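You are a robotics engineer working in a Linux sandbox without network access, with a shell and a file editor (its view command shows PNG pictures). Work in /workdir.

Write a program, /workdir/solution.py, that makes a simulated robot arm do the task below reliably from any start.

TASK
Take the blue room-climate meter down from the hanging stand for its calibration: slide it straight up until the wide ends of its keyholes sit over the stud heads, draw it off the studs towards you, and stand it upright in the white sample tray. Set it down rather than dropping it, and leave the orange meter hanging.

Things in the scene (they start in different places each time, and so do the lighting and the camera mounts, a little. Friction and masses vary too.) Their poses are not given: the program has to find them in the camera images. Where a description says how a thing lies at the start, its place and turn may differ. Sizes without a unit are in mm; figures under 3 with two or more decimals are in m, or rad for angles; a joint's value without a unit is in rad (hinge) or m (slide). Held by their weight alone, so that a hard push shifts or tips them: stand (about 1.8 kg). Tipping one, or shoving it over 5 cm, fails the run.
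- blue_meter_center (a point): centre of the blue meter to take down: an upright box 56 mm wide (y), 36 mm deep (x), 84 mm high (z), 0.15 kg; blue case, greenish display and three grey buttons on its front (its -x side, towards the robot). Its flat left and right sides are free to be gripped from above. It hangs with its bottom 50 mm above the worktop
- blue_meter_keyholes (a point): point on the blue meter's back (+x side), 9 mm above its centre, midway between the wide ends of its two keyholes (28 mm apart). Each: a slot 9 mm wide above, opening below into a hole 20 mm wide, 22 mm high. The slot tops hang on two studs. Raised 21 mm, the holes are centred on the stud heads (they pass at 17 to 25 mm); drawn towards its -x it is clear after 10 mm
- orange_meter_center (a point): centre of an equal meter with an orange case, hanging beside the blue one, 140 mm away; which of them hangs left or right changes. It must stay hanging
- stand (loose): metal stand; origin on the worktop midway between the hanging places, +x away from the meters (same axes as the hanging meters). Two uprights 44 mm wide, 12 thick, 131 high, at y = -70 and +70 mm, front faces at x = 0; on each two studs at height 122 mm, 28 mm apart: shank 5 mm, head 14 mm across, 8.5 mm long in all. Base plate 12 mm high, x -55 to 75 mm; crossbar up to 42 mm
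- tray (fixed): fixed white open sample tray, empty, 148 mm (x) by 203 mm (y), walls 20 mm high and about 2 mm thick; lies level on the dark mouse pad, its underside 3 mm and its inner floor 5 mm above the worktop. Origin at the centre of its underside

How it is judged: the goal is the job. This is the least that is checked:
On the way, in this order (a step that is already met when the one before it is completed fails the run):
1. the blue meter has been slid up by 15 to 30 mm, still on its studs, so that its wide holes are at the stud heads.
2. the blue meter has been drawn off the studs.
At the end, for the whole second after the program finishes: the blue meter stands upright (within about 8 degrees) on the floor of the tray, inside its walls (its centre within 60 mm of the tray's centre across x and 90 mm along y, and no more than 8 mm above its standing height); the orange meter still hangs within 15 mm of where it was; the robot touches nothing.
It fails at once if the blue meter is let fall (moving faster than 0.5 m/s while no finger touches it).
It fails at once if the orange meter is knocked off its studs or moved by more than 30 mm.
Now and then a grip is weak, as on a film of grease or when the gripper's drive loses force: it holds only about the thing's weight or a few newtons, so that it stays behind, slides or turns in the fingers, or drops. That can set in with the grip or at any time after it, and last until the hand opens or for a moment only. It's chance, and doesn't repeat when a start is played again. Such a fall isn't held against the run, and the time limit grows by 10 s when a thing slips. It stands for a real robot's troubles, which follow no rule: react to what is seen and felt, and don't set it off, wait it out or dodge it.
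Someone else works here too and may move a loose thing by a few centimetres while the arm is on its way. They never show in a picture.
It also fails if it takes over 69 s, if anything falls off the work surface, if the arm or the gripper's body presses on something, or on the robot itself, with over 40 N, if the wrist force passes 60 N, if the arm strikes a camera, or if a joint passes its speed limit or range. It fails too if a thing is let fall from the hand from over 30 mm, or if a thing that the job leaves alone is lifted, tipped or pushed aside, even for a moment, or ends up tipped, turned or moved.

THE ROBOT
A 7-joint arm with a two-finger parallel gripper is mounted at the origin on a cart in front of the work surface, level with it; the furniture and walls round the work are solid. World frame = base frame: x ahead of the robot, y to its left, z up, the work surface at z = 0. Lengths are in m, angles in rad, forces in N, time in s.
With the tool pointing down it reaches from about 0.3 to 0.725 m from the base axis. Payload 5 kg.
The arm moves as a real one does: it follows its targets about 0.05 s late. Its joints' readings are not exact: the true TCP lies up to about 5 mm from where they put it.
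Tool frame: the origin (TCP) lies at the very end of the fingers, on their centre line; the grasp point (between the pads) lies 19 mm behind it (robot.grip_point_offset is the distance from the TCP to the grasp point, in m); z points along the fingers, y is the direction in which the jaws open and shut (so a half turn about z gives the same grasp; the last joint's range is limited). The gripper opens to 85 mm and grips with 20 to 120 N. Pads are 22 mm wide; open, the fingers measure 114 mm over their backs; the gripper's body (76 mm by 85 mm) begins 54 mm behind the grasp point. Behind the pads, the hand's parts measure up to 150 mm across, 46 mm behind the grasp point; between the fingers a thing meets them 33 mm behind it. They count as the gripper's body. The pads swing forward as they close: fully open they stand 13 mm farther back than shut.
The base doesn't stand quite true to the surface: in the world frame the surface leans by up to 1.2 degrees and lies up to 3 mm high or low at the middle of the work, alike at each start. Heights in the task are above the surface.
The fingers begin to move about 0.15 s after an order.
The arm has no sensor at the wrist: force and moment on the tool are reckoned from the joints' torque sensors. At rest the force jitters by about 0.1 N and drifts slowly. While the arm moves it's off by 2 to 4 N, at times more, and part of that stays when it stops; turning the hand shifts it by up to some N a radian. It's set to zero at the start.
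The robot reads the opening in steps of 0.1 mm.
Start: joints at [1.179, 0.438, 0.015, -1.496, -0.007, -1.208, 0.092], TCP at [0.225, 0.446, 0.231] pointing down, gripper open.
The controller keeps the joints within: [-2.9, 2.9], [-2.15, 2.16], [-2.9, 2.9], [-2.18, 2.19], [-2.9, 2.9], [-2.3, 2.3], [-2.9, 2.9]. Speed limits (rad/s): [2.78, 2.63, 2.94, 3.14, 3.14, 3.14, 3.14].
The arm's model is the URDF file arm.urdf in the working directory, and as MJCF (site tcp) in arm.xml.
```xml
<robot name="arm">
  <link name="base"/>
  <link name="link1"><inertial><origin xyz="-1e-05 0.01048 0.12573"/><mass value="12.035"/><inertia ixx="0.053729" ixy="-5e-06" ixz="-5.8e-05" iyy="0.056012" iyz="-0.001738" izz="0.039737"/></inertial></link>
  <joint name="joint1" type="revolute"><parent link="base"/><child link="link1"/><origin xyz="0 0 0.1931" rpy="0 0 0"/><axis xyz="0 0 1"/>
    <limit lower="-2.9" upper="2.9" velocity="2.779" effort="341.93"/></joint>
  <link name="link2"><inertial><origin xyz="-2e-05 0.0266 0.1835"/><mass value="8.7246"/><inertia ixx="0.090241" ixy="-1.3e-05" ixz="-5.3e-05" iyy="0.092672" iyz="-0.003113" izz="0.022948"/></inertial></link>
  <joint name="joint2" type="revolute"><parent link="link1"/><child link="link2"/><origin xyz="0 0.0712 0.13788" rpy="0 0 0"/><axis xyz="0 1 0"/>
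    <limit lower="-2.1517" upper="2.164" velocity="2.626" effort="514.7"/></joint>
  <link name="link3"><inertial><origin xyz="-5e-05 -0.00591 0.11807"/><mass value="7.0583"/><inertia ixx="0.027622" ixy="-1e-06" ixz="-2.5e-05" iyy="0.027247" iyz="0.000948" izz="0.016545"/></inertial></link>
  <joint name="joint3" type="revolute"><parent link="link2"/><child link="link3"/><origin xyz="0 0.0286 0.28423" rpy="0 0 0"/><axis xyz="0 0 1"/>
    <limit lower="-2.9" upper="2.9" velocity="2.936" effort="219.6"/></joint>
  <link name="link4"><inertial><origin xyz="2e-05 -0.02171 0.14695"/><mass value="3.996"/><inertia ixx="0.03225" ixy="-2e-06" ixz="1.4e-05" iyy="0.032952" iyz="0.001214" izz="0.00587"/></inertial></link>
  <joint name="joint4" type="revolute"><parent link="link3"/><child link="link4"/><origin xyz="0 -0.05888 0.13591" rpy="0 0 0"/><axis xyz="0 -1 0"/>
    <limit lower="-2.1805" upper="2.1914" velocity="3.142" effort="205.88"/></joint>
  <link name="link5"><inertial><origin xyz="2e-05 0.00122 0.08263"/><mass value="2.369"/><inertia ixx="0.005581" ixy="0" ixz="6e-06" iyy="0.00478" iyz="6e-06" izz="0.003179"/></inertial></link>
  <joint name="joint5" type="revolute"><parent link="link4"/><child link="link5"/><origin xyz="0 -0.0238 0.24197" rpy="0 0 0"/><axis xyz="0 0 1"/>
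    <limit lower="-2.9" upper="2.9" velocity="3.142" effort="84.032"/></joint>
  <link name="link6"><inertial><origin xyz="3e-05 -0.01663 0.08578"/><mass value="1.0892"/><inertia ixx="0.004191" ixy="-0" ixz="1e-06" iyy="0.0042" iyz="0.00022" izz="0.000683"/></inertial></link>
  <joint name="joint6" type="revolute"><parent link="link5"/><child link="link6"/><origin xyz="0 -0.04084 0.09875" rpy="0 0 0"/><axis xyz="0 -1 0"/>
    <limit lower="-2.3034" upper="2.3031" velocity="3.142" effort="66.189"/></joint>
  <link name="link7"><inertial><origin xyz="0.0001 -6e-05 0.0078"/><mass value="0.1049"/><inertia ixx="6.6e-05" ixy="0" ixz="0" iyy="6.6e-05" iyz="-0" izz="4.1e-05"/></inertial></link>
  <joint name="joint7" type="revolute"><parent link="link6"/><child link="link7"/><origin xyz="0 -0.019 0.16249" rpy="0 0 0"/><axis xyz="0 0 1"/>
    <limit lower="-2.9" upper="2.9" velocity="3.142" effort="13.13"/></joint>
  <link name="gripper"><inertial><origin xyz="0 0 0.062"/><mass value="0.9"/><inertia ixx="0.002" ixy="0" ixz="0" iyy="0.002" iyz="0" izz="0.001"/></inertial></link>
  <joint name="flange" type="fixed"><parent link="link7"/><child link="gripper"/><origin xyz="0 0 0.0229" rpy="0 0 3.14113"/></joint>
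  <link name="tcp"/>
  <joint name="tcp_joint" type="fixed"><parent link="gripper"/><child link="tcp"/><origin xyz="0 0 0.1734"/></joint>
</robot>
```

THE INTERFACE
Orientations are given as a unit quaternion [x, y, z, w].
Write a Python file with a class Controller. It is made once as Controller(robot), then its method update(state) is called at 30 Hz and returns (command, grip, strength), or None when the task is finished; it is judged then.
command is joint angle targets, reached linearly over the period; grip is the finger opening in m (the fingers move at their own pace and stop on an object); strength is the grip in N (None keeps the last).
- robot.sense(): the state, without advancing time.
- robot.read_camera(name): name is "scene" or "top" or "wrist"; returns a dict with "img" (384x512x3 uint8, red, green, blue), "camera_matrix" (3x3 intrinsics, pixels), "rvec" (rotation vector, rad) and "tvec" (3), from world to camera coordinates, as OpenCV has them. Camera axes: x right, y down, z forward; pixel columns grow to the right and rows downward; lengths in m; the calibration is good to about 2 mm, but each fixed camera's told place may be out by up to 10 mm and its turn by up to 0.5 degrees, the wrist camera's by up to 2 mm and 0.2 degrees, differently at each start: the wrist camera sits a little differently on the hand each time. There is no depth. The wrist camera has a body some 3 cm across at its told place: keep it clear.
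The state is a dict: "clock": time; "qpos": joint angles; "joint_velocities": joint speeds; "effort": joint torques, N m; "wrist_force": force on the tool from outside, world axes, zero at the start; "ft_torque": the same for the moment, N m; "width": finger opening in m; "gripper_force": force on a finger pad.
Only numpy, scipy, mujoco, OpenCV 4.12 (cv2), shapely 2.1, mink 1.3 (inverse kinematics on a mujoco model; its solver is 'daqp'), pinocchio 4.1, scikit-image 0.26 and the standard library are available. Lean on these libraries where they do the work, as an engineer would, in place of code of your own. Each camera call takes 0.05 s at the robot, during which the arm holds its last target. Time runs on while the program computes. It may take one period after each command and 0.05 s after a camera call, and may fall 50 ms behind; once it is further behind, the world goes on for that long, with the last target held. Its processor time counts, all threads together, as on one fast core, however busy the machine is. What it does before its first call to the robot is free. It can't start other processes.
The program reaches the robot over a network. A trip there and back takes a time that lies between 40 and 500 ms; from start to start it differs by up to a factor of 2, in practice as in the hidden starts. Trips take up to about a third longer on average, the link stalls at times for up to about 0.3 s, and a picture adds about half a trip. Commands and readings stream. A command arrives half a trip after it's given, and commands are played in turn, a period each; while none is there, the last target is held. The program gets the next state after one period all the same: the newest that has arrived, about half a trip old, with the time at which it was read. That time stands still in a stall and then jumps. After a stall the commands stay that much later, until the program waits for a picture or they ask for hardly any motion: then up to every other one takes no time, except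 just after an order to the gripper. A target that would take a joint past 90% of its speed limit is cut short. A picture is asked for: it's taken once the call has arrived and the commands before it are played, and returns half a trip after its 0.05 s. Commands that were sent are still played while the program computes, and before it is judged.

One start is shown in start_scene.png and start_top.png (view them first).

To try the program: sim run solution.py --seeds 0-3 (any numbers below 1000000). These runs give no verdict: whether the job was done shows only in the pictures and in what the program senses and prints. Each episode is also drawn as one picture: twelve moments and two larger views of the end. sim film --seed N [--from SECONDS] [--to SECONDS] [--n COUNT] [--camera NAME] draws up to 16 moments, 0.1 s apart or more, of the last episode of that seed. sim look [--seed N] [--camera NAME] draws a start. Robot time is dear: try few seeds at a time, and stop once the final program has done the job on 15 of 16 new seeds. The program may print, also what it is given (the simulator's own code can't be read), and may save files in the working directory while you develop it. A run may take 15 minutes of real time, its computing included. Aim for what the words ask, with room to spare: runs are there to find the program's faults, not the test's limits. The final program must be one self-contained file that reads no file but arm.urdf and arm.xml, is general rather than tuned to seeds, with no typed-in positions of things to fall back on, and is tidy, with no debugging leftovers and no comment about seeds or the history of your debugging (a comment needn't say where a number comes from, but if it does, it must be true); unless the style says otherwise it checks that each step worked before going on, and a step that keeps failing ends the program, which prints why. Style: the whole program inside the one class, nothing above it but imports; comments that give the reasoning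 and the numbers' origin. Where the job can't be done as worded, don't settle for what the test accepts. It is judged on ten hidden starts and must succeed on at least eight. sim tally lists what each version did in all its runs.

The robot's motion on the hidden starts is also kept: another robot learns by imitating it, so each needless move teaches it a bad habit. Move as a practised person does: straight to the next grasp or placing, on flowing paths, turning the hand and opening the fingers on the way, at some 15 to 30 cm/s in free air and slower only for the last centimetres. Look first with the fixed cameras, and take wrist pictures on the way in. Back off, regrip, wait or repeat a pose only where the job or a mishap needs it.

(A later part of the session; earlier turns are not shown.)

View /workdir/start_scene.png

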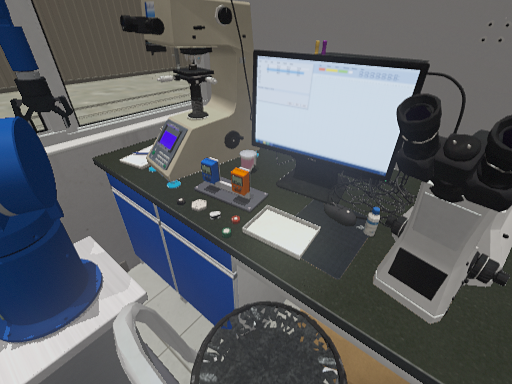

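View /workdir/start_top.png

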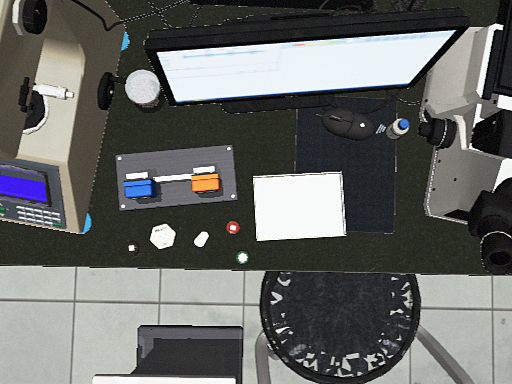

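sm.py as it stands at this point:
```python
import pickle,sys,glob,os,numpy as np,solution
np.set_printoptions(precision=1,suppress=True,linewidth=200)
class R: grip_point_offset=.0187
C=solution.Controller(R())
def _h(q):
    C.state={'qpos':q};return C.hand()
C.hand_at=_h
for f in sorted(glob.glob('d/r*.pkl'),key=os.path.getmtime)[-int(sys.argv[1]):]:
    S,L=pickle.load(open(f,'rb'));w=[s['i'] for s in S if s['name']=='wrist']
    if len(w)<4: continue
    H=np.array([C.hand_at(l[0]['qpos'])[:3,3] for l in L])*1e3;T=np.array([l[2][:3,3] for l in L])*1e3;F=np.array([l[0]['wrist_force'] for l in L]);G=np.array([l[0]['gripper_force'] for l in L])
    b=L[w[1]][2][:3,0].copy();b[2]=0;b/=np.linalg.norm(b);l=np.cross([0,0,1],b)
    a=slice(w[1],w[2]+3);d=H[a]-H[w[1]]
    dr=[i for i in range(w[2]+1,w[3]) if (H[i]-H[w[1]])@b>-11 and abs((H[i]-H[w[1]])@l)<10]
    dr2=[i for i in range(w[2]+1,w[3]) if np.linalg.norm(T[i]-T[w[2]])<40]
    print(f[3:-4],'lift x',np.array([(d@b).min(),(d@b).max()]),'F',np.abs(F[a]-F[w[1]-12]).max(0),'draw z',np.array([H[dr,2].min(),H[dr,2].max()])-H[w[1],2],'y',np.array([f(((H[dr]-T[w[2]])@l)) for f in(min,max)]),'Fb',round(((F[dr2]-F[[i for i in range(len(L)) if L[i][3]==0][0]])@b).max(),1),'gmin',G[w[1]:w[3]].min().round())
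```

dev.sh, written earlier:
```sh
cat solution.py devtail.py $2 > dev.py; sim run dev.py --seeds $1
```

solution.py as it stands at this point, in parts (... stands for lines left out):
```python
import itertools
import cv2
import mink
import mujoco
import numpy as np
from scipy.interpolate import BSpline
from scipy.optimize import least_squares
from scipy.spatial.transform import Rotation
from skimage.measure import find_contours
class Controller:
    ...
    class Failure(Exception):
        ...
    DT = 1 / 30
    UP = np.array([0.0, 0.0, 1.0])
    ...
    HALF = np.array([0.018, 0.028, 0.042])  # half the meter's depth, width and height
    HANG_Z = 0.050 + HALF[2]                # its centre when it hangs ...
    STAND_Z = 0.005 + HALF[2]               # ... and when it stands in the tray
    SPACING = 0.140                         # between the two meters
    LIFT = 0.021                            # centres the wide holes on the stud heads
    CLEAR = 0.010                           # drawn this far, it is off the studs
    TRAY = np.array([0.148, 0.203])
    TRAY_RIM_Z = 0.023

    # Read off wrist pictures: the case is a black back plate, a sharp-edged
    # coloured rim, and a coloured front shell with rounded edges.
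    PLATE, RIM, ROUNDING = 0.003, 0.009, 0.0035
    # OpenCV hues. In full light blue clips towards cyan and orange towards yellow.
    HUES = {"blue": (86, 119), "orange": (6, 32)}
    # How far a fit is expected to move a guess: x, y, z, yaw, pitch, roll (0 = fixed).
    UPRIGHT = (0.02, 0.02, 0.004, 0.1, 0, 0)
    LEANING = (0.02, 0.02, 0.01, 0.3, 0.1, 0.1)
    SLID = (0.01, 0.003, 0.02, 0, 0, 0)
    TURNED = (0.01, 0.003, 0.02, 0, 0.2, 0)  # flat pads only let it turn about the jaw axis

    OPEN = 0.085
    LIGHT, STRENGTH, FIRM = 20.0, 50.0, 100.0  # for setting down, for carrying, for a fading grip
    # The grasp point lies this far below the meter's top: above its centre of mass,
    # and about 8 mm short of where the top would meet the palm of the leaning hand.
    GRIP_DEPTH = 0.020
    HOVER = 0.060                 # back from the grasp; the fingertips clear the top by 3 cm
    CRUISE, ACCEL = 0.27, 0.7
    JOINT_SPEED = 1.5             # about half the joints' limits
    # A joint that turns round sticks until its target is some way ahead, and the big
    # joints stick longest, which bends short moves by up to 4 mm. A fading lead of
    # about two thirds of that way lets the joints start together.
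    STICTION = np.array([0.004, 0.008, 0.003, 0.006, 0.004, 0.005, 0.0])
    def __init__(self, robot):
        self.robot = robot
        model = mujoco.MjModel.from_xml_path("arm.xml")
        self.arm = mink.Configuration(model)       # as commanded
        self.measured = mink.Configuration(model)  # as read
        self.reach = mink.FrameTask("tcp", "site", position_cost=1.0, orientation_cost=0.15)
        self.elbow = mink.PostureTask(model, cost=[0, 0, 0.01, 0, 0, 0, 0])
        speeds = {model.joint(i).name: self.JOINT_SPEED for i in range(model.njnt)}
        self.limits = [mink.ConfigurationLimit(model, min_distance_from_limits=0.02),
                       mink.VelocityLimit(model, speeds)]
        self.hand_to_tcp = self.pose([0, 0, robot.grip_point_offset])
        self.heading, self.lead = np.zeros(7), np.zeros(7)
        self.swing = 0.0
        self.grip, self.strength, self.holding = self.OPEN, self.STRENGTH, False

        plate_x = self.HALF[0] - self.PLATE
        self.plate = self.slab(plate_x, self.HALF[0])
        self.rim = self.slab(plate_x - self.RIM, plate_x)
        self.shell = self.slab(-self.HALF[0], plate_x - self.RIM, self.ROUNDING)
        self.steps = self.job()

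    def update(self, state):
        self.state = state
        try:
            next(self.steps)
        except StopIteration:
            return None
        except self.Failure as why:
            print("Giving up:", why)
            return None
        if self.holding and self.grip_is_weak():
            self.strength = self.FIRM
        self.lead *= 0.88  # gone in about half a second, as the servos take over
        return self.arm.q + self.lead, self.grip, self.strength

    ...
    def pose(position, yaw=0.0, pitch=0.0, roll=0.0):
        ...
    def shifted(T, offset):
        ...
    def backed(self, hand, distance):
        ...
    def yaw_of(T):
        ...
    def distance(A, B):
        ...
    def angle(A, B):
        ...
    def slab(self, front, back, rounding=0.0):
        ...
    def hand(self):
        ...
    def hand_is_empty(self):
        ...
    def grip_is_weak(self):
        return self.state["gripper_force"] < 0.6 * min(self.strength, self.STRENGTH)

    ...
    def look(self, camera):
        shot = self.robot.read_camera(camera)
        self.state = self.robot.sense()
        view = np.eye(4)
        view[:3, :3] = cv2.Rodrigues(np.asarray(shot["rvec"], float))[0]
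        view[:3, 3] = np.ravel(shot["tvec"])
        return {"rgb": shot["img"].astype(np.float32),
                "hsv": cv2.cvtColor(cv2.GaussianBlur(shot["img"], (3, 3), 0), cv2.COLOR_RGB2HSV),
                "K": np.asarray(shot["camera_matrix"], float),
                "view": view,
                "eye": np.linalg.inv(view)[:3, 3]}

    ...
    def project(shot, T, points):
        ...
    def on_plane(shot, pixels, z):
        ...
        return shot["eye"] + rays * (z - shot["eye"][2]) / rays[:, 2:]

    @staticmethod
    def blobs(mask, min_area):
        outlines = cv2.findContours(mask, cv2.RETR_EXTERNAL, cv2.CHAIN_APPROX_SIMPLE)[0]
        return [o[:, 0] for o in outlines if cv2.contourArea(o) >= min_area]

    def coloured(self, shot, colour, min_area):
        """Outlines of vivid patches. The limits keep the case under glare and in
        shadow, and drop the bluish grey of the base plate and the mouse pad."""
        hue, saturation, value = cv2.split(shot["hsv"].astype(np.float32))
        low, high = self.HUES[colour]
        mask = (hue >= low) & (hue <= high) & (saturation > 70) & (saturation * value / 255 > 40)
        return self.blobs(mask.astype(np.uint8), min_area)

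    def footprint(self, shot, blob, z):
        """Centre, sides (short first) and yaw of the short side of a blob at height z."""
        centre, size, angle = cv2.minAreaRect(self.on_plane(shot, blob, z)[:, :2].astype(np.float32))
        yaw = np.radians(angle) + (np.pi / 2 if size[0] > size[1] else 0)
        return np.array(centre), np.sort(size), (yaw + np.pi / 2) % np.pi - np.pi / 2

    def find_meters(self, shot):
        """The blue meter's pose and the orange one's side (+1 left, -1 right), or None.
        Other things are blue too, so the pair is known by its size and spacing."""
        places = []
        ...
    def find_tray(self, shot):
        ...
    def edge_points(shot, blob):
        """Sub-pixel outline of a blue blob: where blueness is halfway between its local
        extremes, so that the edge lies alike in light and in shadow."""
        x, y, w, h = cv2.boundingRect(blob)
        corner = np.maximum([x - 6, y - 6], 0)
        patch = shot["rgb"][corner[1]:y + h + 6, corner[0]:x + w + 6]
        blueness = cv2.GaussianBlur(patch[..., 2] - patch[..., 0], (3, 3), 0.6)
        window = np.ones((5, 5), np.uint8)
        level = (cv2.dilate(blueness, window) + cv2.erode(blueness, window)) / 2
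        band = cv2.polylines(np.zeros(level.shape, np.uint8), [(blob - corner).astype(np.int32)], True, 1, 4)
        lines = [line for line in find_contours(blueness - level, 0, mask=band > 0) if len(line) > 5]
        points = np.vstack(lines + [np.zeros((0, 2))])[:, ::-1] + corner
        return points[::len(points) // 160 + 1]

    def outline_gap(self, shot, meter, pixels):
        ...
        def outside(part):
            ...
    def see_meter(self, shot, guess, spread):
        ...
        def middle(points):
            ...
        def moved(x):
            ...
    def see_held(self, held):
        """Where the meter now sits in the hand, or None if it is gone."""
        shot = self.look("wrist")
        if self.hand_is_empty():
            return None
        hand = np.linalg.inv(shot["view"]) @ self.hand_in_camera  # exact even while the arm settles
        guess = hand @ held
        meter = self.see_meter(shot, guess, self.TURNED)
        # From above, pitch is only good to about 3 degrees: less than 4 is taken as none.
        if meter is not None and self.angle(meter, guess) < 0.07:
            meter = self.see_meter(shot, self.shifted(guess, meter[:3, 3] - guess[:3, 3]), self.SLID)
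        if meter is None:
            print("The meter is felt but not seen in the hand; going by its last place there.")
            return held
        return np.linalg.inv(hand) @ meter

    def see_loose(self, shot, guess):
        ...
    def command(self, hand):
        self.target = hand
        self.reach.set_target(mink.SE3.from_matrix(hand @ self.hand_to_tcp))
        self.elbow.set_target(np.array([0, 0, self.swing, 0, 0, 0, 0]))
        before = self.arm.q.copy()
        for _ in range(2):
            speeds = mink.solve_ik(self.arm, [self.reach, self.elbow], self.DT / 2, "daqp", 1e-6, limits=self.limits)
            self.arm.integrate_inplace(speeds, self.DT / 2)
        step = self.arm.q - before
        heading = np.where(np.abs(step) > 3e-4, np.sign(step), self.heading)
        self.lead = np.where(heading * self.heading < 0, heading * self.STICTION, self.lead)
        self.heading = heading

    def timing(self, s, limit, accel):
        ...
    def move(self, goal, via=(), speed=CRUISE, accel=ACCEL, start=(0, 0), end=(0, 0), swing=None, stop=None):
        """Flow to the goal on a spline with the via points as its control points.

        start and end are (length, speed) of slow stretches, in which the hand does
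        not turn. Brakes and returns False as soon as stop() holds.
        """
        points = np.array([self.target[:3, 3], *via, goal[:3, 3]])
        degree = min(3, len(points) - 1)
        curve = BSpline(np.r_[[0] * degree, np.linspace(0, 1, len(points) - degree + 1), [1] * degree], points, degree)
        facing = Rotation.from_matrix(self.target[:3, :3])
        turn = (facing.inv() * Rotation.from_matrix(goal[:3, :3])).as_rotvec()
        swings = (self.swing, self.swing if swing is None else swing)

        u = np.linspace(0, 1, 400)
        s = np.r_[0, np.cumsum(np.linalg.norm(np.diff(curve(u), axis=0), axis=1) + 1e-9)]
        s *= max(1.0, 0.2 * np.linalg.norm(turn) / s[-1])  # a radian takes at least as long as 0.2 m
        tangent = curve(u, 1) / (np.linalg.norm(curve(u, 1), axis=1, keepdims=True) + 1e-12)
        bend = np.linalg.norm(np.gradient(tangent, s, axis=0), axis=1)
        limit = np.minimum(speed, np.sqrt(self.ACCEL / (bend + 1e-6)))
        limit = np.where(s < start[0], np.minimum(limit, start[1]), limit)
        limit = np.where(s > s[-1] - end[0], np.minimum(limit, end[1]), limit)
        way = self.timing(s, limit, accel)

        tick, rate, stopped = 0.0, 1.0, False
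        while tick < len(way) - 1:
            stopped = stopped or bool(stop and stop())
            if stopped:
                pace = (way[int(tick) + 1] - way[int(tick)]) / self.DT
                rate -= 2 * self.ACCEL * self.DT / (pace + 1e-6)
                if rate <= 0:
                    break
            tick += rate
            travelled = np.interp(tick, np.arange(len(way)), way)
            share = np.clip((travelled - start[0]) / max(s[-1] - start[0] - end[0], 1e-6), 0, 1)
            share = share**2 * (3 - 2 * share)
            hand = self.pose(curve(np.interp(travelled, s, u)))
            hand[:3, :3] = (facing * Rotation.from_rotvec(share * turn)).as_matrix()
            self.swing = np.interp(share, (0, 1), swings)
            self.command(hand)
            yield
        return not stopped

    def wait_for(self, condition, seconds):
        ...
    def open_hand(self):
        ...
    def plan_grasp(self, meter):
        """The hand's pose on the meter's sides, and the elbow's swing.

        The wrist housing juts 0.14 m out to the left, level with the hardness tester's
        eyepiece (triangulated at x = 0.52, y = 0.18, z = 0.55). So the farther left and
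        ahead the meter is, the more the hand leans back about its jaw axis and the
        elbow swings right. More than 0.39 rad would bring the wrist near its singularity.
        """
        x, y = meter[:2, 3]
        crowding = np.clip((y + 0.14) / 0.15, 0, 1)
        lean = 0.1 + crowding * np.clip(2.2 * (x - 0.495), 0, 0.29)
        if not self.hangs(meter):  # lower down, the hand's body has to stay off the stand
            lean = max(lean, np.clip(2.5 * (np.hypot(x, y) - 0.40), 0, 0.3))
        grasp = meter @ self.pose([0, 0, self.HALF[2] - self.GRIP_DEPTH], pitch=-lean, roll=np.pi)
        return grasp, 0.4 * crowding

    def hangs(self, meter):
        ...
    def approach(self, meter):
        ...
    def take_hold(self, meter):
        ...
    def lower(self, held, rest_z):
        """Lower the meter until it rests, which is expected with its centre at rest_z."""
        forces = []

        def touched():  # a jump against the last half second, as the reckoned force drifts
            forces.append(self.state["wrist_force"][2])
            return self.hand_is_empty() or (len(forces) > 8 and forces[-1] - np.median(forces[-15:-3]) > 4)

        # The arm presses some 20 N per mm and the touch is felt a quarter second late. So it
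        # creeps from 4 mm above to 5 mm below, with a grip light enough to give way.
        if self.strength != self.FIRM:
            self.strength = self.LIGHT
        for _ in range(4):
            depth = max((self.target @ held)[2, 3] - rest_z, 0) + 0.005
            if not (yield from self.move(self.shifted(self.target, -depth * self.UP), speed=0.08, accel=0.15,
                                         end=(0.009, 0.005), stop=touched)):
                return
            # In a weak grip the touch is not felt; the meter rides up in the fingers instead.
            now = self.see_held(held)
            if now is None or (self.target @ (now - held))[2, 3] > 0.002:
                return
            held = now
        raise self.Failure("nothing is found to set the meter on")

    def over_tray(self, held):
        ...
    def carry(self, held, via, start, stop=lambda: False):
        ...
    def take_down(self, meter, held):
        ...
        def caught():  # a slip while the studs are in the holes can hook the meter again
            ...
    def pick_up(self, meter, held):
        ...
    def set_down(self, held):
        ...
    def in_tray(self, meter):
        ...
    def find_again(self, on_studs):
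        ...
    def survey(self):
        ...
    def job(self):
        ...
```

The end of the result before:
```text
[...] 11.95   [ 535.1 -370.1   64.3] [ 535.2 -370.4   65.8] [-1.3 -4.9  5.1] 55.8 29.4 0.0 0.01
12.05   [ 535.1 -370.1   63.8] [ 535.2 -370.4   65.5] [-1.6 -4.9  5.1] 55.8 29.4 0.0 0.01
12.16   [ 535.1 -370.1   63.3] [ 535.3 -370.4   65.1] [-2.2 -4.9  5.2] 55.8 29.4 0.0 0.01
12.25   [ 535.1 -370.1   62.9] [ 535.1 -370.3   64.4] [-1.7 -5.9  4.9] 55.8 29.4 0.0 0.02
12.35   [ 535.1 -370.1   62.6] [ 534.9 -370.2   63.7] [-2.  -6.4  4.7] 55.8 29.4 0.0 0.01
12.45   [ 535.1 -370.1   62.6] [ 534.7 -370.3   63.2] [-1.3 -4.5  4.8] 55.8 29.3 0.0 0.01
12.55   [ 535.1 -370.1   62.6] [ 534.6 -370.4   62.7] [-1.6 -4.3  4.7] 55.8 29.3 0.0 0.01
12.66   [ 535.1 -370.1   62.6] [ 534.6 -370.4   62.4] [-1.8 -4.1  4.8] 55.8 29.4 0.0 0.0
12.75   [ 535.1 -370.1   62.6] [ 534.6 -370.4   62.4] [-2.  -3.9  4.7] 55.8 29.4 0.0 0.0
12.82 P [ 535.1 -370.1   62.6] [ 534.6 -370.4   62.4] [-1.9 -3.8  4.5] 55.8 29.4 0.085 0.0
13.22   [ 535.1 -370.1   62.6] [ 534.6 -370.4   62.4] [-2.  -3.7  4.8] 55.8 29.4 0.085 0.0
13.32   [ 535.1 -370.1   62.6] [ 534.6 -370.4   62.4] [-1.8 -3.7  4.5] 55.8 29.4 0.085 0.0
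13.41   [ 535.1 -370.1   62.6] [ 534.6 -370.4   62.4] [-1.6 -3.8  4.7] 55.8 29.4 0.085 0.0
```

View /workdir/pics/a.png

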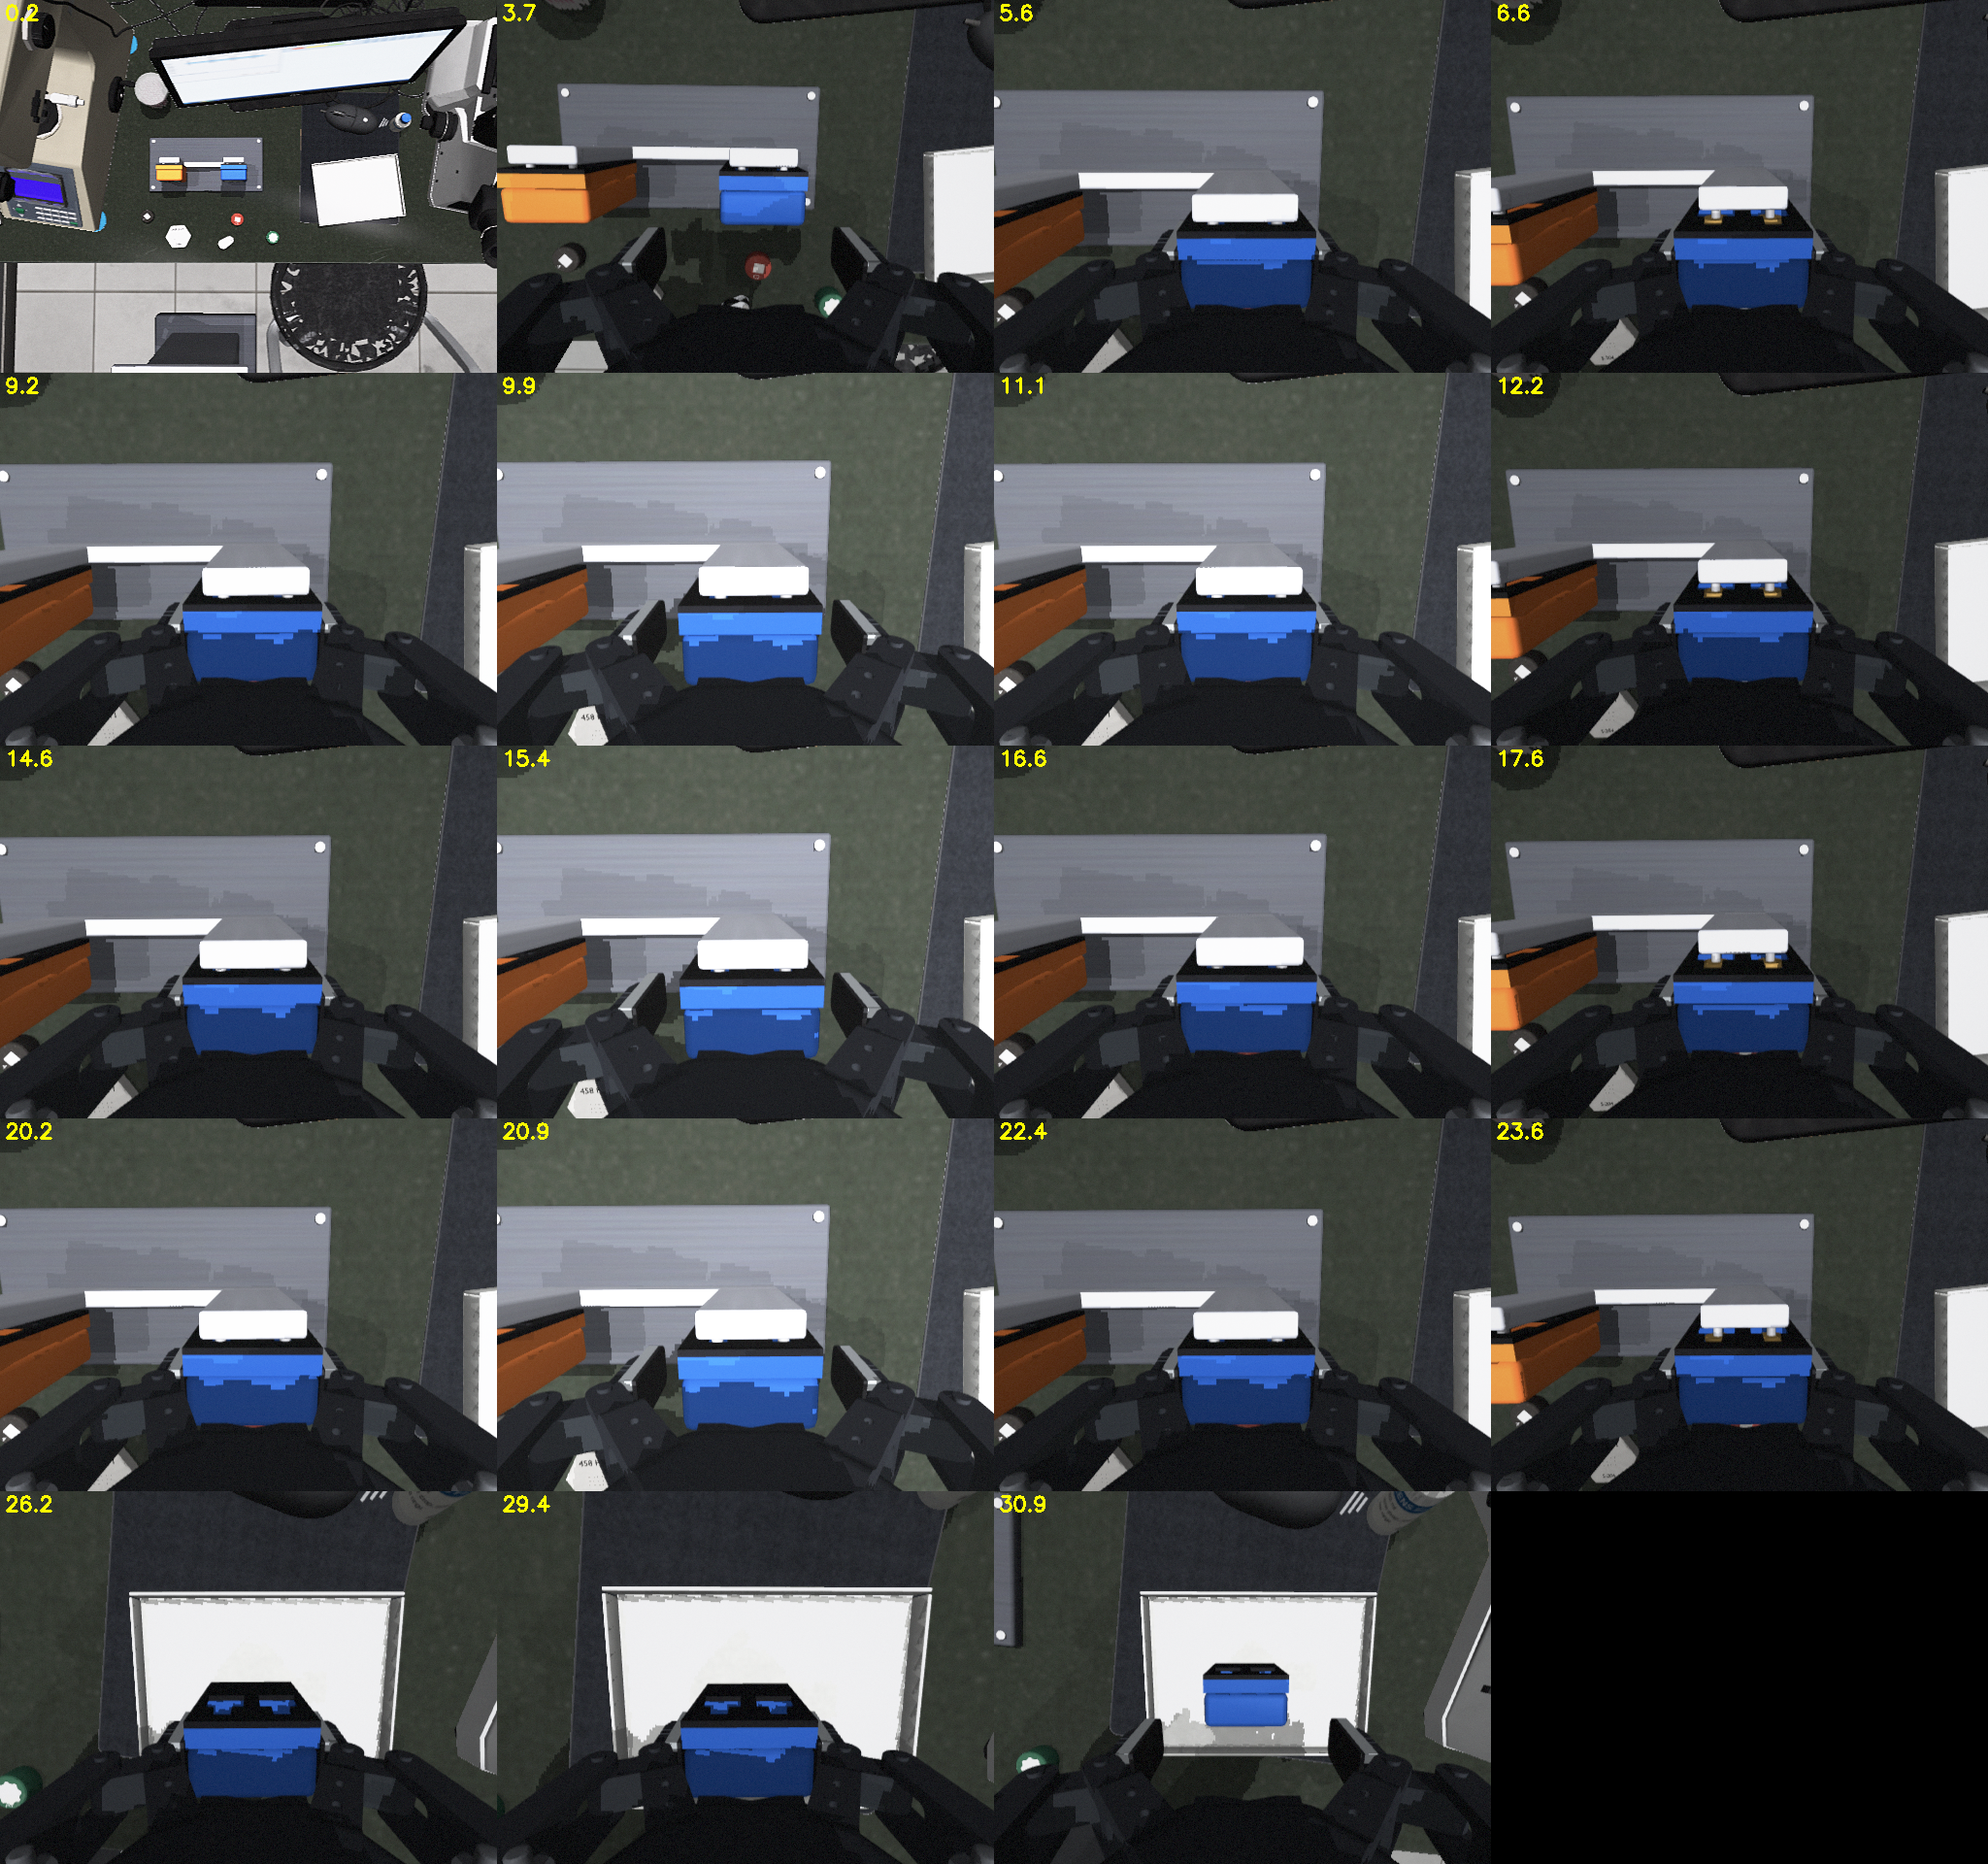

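```bash
cd /workdir; python - <<'E'
s=open('solution.py').read()
a=s.index("        meter = self.see_meter(shot, guess, self.TURNED)"); b=s.index("        if meter is None:\n            print(\"The meter is felt")
s=s[:a]+'''        meter = self.see_meter(shot, guess, self.SLID)
        if meter is None or self.distance(meter, guess) > 0.002:
            # From above, pitch is only good to a few degrees, so less than 7 is taken as
            # none. That is far from the 23 at which a meter set down askew would topple.
            turned = self.see_meter(shot, guess, self.TURNED)
            if turned is not None and (meter is None or self.angle(turned, guess) > 0.12):
                meter = turned
'''+s[b:]
s=s.replace('''                "view": view,
''','''                "view": view,
                "free_rows": self.PALM_ROW if camera == "wrist" else np.inf,
''')
s=s.replace('''        points = np.vstack(lines + [np.zeros((0, 2))])[:, ::-1] + corner
''','''        points = np.vstack(lines + [np.zeros((0, 2))])[:, ::-1] + corner
        points = points[points[:, 1] < shot["free_rows"]]
''')
s=s.replace("    # OpenCV hues.","    PALM_ROW = 310  # below this row of a wrist picture the gripper's body can hide the meter\n    # OpenCV hues.")
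s=s.replace("np.abs(step) > 3e-4","np.abs(step) > 1e-4")
s=s.replace('''        self.state = state
        try:''','''        self.stalled = self.state is not None and state["clock"] == self.state["clock"]
        self.state = state
        try:''').replace("        self.swing = 0.0\n","        self.state, self.stalled = None, False\n        self.swing = 0.0\n")
s=s.replace('''            if stopped:
                pace = (way[int(tick) + 1] - way[int(tick)]) / self.DT
''','''            pace = (way[int(tick) + 1] - way[int(tick)]) / self.DT
            if self.stalled and stop and pace < 0.01:  # do not creep on while nothing can be felt
                yield
                continue
            if stopped:
''')
open('solution.py','w').write(s)
E
cat > chk.py <<'E'
import solution,numpy as np,glob,pickle
np.set_printoptions(precision=1,suppress=True)
class R: grip_point_offset=.0187
C=solution.Controller(R())
for f in sorted(glob.glob('d/r*.pkl')):
    S,L=pickle.load(open(f,'rb'));out=[];ref=None
    for s in S:
        if s['name']!='wrist': continue
        s['rgb']=s['rgb'].astype(np.float32);s['free_rows']=C.PALM_ROW
        i=min(s['i']+1,len(L)-1);st=L[i][0]
        if not .05<st['width']<.057: ref=None;continue
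        if ref is None:
            T=L[i][2];g=C.pose(T[:3,3]-[0,0,.022],C.yaw_of(T)+np.pi);ref=s['view']@C.see_meter(s,g,C.SLID)
        g=np.linalg.inv(s['view'])@ref;m=C.see_meter(s,g,C.SLID);t=C.see_meter(s,g,C.TURNED)
        out.append(f"{C.distance(m,g)*1e3:.1f}/{np.degrees(C.angle(t,g)):.1f}")
    print(f[3:-4],*out)
E
python chk.py
cat > t_str.py <<'E'
_B2=Controller
class Controller(_B2):
    def take_down(s,m,h):
        s.holding=False
        for g,f in ((0,100),(0.001,100),(0.002,20),(0.05,20),(0.054,20)):
            s.grip,s.strength=g,f
            yield from s.wait_for(lambda:False,.7); print(g,f,s.state['gripper_force'],s.state['width'])
        raise s.Failure('test')
E
sh dev.sh 24 t_str.py | grep -v -e drawn -e printed
```

```text
1799221613_129 0.0/2.4 0.1/2.4 0.3/3.3
1799221613_781 0.0/4.6 0.0/4.6 0.2/3.9
1799221613_887 0.0/3.3 0.0/3.2 0.0/3.4
1799221845_179
1799221845_860 0.0/4.7 0.0/4.1 0.2/4.2
1799221845_878 0.0/4.8 0.0/5.6 0.1/4.0
1799221845_939 0.0/5.5 0.1/5.3 0.3/5.6
1799221849_131 0.0/4.1 0.0/3.4 0.3/3.7
1799221856_257 0.0/4.0 4.9/0.9 0.0/3.5 0.1/3.3 0.1/3.6
1799221856_569 0.0/4.9 0.0/4.6 0.1/4.7
1799221857_647 0.0/5.5 0.0/5.0 0.3/4.0
1799221973_330 0.0/5.0 0.0/5.1 0.1/4.9
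1799221973_446 0.0/5.3 2.2/5.6 0.0/5.5 0.0/5.4 0.1/5.5
1799221973_657 0.0/4.0 0.0/3.8 0.1/3.5
1799221973_919 0.0/5.6 0.0/5.5 6.0/2.0
1799221986_991 0.0/8.3 0.1/4.4 0.2/3.9
seed 24: ran (10.56 s)
  peaks (forces smoothed over 0.04 s; joint_speed as a share of its limit): {'wrist_N': 16.95, 'joint_speed': 0.28}
    log 1799222452_54
    3.7 loose [ 586. -117.   92.] (array([ 595.6, -126.5,   86. ]), array([0.2, 0. , 0. ]))
    0 100 101.66342787444592 0.055055
    0.001 100 101.66369922459126 0.055055
    0.002 20 101.6639106720686 0.055055
    0.05 20 101.66407898068428 0.055055
    0.054 20 101.66285388171673 0.055055
    Giving up: test
1 run
Traceback (most recent call last):
  File "/workdir/chk.py", line 13, in <module>
    T=L[i][2];g=C.pose(T[:3,3]-[0,0,.022],C.yaw_of(T)+np.pi);ref=s['view']@C.see_meter(s,g,C.SLID)
                                                                 ~~~~~~~~~^~~~~~~~~~~~~~~~~~~~~~~~
ValueError: matmul: Input operand 1 does not have enough dimensions (has 0, gufunc core with signature (n?,k),(k,m?)->(n?,m?) requires 1)
```

```bash
cd /workdir; python - <<'E'
s=open('solution.py').read()
s=s.replace('''                "free_rows": self.PALM_ROW if camera == "wrist" else np.inf,
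''','').replace('''        points = points[points[:, 1] < shot["free_rows"]]
''','').replace("    PALM_ROW = 310  # below this row of a wrist picture the gripper's body can hide the meter\n","")
s=s.replace("    LIGHT, STRENGTH, FIRM = 20.0, 50.0, 100.0  # for setting down, for carrying, for a fading grip\n","    STRENGTH, FIRM = 50.0, 100.0  # the usual grip, and the answer to a fading one\n")
s=s.replace('< 0.6 * min(self.strength, self.STRENGTH)','< 0.75 * self.STRENGTH')
s=s.replace('''So it
        # creeps from 4 mm above to 5 mm below, with a grip light enough to give way.
        if self.strength != self.FIRM:
            self.strength = self.LIGHT
''','''So it
        # creeps from 4 mm above the expected height to 5 mm below.
''')
s=s.replace('''    # The grasp point lies this far below the meter's top: above its centre of mass,
    # and about 8 mm short of where the top would meet the palm of the leaning hand.
    GRIP_DEPTH = 0.020
''','''    # The grasp point on the meter: 19 mm below its top, which leaves about 9 mm to the palm
    # of the leaning hand, and 2 mm forward, so that the palm does not hide its front edge.
    GRASP = (-0.002, 0.0, HALF[2] - 0.019)
''').replace("self.pose([0, 0, self.HALF[2] - self.GRIP_DEPTH], pitch","self.pose(self.GRASP, pitch")
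open('solution.py','w').write(s)
t=open('chk.py').read().replace(";s['free_rows']=C.PALM_ROW","").replace('''out.append(f"{C.distance(m,g)*1e3:.1f}/{np.degrees(C.angle(t,g)):.1f}")''','''out.append(f"{C.distance(m,g)*1e3:.1f}/{np.degrees(C.angle(t,g)):.1f}/{ag[-2]:.2f}")''')
t=t.replace("import solution,","src=open('solution.py').read().replace('return moved(x) if agreeing > 0.6 else None','ag.append(agreeing);return moved(x)');ag=[];exec(src)\nimport ").replace("solution.Controller","Controller")
open('chk.py','w').write(t)
E
python chk.py
```

```text
1799221613_129 0.0/2.4/0.95 0.1/2.4/0.96 0.3/3.3/0.95
1799221613_781 0.0/1.1/1.00 0.0/1.1/0.99 0.4/1.4/0.99
1799221613_887 0.0/1.3/0.96 0.0/1.3/0.96 0.3/2.1/0.94
1799221845_179
1799221845_860 0.0/1.2/0.93 0.0/1.0/0.93 0.4/1.7/0.91
1799221845_878 0.0/0.7/0.92 0.0/0.8/0.93 0.6/2.2/0.92
1799221845_939 0.0/1.1/0.92 0.2/1.8/0.92 0.9/2.9/0.89
1799221849_131 0.0/0.2/0.97 0.1/0.0/0.97 0.7/1.6/0.92
1799221856_257 0.0/2.6/0.85 5.2/0.9/0.99 0.0/2.3/0.88 0.1/2.2/0.89 0.1/2.3/0.89
1799221856_569 0.0/2.4/0.86 0.1/2.3/0.90 0.1/2.4/0.88
1799221857_647 0.0/1.3/0.91 0.0/1.4/0.89 0.6/1.6/0.90
1799221973_330 0.0/2.6/0.83 0.2/2.5/0.83 0.2/2.5/0.83
1799221973_446 0.0/2.4/0.84 2.1/2.5/0.89 0.0/2.3/0.85 0.0/2.3/0.86 0.1/2.3/0.85
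1799221973_657 0.0/1.4/0.94 0.0/1.5/0.93 0.2/1.8/0.93
1799221973_919 0.0/2.8/0.88 0.1/2.6/0.89 4.7/2.0/1.00
1799221986_991 0.0/1.0/0.92 0.3/1.4/0.96 0.6/1.9/0.91
1799221989_135 0.0/1.6/0.57 0.8/2.2/0.88 0.1/2.2/0.96
1799221989_238 0.0/1.6/0.97 0.2/1.3/0.97 0.0/1.6/0.96
1799221999_625 0.0/2.4/0.88 0.1/2.4/0.91 0.1/2.4/0.90
1799222253_153 0.0/0.8/0.96 0.3/0.6/0.97 0.0/0.6/0.93
1799222253_499 0.0/2.0/0.91 0.0/2.2/0.90 0.0/2.6/0.83 0.1/2.5/0.88 0.5/2.7/0.85
1799222253_636 0.0/1.1/0.96 0.1/1.4/0.92 0.5/2.7/0.88
1799222254_2 0.0/1.3/0.99 0.0/0.0/0.90 0.1/0.0/0.92 0.2/0.6/0.92
1799222267_18 0.0/2.0/0.89 0.1/1.2/0.91 0.2/2.6/0.90
1799222267_925 0.0/1.3/0.92 0.0/1.3/0.91 0.5/2.0/0.92
1799222334_513 0.0/6.5/0.63 0.4/6.3/0.64 0.1/6.7/0.63 0.0/7.0/0.62 0.3/7.0/0.62 0.5/7.2/0.61 0.0/5.1/0.68 0.1/5.0/0.68 0.4/5.1/0.67 0.0/3.6/0.82 0.2/3.4/0.83 0.1/3.4/0.82 1.0/2.8/0.92
1799222334_889 0.0/1.0/0.98 0.0/1.1/0.99 0.4/2.1/0.96 4.9/1.3/0.94
1799222379_490 0.0/1.0/0.93 0.1/1.0/0.93 0.0/0.4/0.93 0.5/0.7/0.93
1799222379_922 0.0/2.3/0.84 0.1/2.3/0.86 0.0/0.2/0.97 0.4/0.7/0.98
1799222452_54 0.0/6.6/0.64
```

```bash
cd /workdir; python - <<'E'
s=open('solution.py').read()
a=s.index("    def coloured("); b=s.index("    def footprint(")
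s=s[:a]+'''    def coloured(self, shot, colour, min_area):
        """Outlines of vivid patches. The limits keep the case under glare and in
        shadow, and drop the bluish grey of the base plate and the mouse pad."""
        hue, saturation, value = cv2.split(shot["hsv"].astype(np.float32))
        chroma = saturation * value / 255
        low, high = self.HUES[colour]
        mask = ((hue >= low) & (hue <= high) & (saturation > 70) & (chroma > 40)).astype(np.uint8)
        for blob in self.blobs(mask, min_area):  # a bright patch glows onto its surroundings: trim that
            inside = cv2.fillPoly(np.zeros_like(mask), [blob], 1) > 0
            mask[inside & (chroma < 0.55 * np.percentile(chroma[inside], 25))] = 0
        return self.blobs(mask, min_area)

'''+s[b:]
open('solution.py','w').write(s)
E
python chk.py | awk '{print $1,$2,$3,$4}' | column -c 200; python - <<'E'
import solution,numpy as np,glob,pickle,cv2,time
class R: grip_point_offset=.0187
C=solution.Controller(R());bad=0;n=0
for f in sorted(glob.glob('d/r*.pkl')):
    S,L=pickle.load(open(f,'rb'))
    for s in S: s['rgb']=s['rgb'].astype(np.float32)
    t=time.process_time();m,side=C.find_meters(S[0]);tr=C.find_tray(S[0]);m2=C.see_loose(S[1],m);n+=1;bad+=tr is None or m2 is None;dt=time.process_time()-t
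print(n,bad,dt)
E
sh dev.sh 24-31 | grep -v -e drawn -e printed; python sm.py 8
```

```text
30 0 0.026708959999999893
seed 24: ran (13.96 s)
  peaks (forces smoothed over 0.04 s; joint_speed as a share of its limit): {'wrist_N': 10.53, 'joint_speed': 0.28}
    log 1799222505_953
    3.7 loose [ 585. -118.   92.] (array([ 595.6, -126.5,   86.1]), array([0.2, 0. , 0. ]))
    6.6 slip [ 0.1 -0.  -0.1]
    9.3 slip [-0.1 -0.1  0.2]
    12.6 loose [ 554. -405.   41.] (array([ 558.7, -404.6,   42. ]), array([7.2, 0. , 0. ]))
    The blue meter stands in the tray.
seed 25: ran (13.08 s)
  peaks (forces smoothed over 0.04 s; joint_speed as a share of its limit): {'wrist_N': 9.49, 'joint_speed': 0.34}
    log 1799222506_281
    3.2 loose [538. -44.  92.] (array([546.5, -38.3,  87.2]), array([-4.4,  0. ,  0. ]))
    5.8 slip [-0.   0.   0.2]
    8.7 slip [-0.4  0.2  0.6]
    11.7 loose [ 569. -424.   42.] (array([ 574. , -424.5,   42.5]), array([-8.1,  0. ,  0. ]))
    The blue meter stands in the tray.
seed 26: ran (13.0 s)
  peaks (forces smoothed over 0.04 s; joint_speed as a share of its limit): {'wrist_N': 10.43, 'joint_speed': 0.28}
    log 1799222506_475
    3.5 loose [ 554. -142.   92.] (array([ 563.6, -145.3,   88.2]), array([7.3, 0. , 0. ]))
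    6.2 slip [ 0.1  0.  -0.1]
    8.6 slip [-0.  -0.   0.1]
    11.6 loose [ 551. -371.   43.] (array([ 554.9, -372.8,   42.7]), array([-7.1,  0. ,  0. ]))
    The blue meter stands in the tray.
seed 27: ran (14.39 s)
  peaks (forces smoothed over 0.04 s; joint_speed as a share of its limit): {'wrist_N': 15.25, 'joint_speed': 0.28}
    log 1799222506_168
    3.9 loose [ 619. -178.   92.] (array([ 613.1, -174.1,   87.1]), array([-5.9,  0. ,  0. ]))
    6.8 slip [ 0.  -0.1 -0. ]
    9.5 slip [-0.   0.1  0. ]
    13.0 loose [ 569. -425.   42.] (array([ 572.2, -428. ,   42. ]), array([-4.3,  0. ,  0. ]))
    The blue meter stands in the tray.
seed 28: ran (14.12 s)
  peaks (forces smoothed over 0.04 s; joint_speed as a share of its limit): {'wrist_N': 17.25, 'joint_speed': 0.32}
    log 1799222520_464
    3.6 loose [ 518. -114.   92.] (array([ 522.1, -123.3,   85.3]), array([-12.,   0.,   0.]))
    6.6 slip [ 0.2 -0.1 -0.2]
    9.4 slip [-0.4  0.3  0.8]
    12.7 loose [ 565. -379.   40.] (array([ 569.8, -379.2,   42.2]), array([1.7, 0. , 0. ]))
    The blue meter stands in the tray.
seed 29: ran (13.84 s)
  peaks (forces smoothed over 0.04 s; joint_speed as a share of its limit): {'wrist_N': 11.97, 'joint_speed': 0.28}
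    log 1799222520_150
    3.6 loose [ 514. -133.   92.] (array([ 517. , -132. ,   87.9]), array([-7.9,  0. ,  0. ]))
    6.5 slip [ 0.1  0.  -0. ]
    9.2 slip [-0.  -0.   0.1]
    12.4 loose [ 499. -370.   43.] (array([ 502.7, -371. ,   43.1]), array([3.2, 0. , 0. ]))
    The blue meter stands in the tray.
seed 30: ran (14.07 s)
  peaks (forces smoothed over 0.04 s; joint_speed as a share of its limit): {'wrist_N': 15.41, 'joint_speed': 0.28}
    log 1799222521_302
    3.8 loose [ 527. -167.   92.] (array([ 535.1, -159.1,   84.6]), array([3.1, 0. , 0. ]))
    6.9 slip [ 0.1 -0.1 -0.2]
    9.3 slip [-0.1  0.1  0.2]
    12.7 loose [ 516. -383.   39.] (array([ 521.3, -383.9,   41.2]), array([-0.1,  0. ,  0. ]))
    The blue meter stands in the tray.
seed 31: ran (13.84 s)
  peaks (forces smoothed over 0.04 s; joint_speed as a share of its limit): {'wrist_N': 25.9, 'joint_speed': 0.27}
    log 1799222522_237
    3.7 loose [ 642. -119.   92.] (array([ 629.7, -121.1,   86.5]), array([-1.4,  0. ,  0. ]))
    6.3 slip [ 0.2 -0.1 -0.3]
    8.8 slip [-0.4  0.2  0.8]
    12.5 loose [ 578. -381.   43.] (array([ 582.9, -385.1,   43.3]), array([-1.5,  0. ,  0. ]))
    The blue meter stands in the tray.
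8 run
1799222506_475 lift x [-2.3  0.2] F [4.1 1.7 5.8] draw z [19.4 22.2] y [-0.5  1.6] Fb 0.9 gmin 1.0
1799222505_953 lift x [-3.1  0.3] F [ 4.8  0.5 12.1] draw z [19.2 21.9] y [0.  2.7] Fb 1.5 gmin 55.0
1799222506_168 lift x [-0.9  0.4] F [3.7 2.5 5.4] draw z [19.  22.3] y [-0.2  1. ] Fb 0.9 gmin 1.0
1799222506_281 lift x [-1.5  0.7] F [ 5.1  1.7 10.7] draw z [19.2 22.3] y [0.2 0.6] Fb 1.2 gmin 53.0
1799222520_150 lift x [-1.3  0.5] F [4.9 1.2 7.8] draw z [19.4 22.1] y [0.  0.5] Fb 1.4 gmin 54.0
1799222520_464 lift x [-2.2  0.4] F [3.8 0.9 4.3] draw z [18.8 22.2] y [-0.4  0.2] Fb 2.2 gmin 55.0
1799222522_237 lift x [-1.4  0.1] F [3.6 5.3 4.2] draw z [19.3 22.5] y [-1.   1.3] Fb 1.8 gmin 1.0
1799222521_302 lift x [-1.9  0.3] F [5.5 1.4 4.9] draw z [18.9 22.3] y [-0.4  2.1] Fb 1.0 gmin 0.0
bash: column: command not found
```

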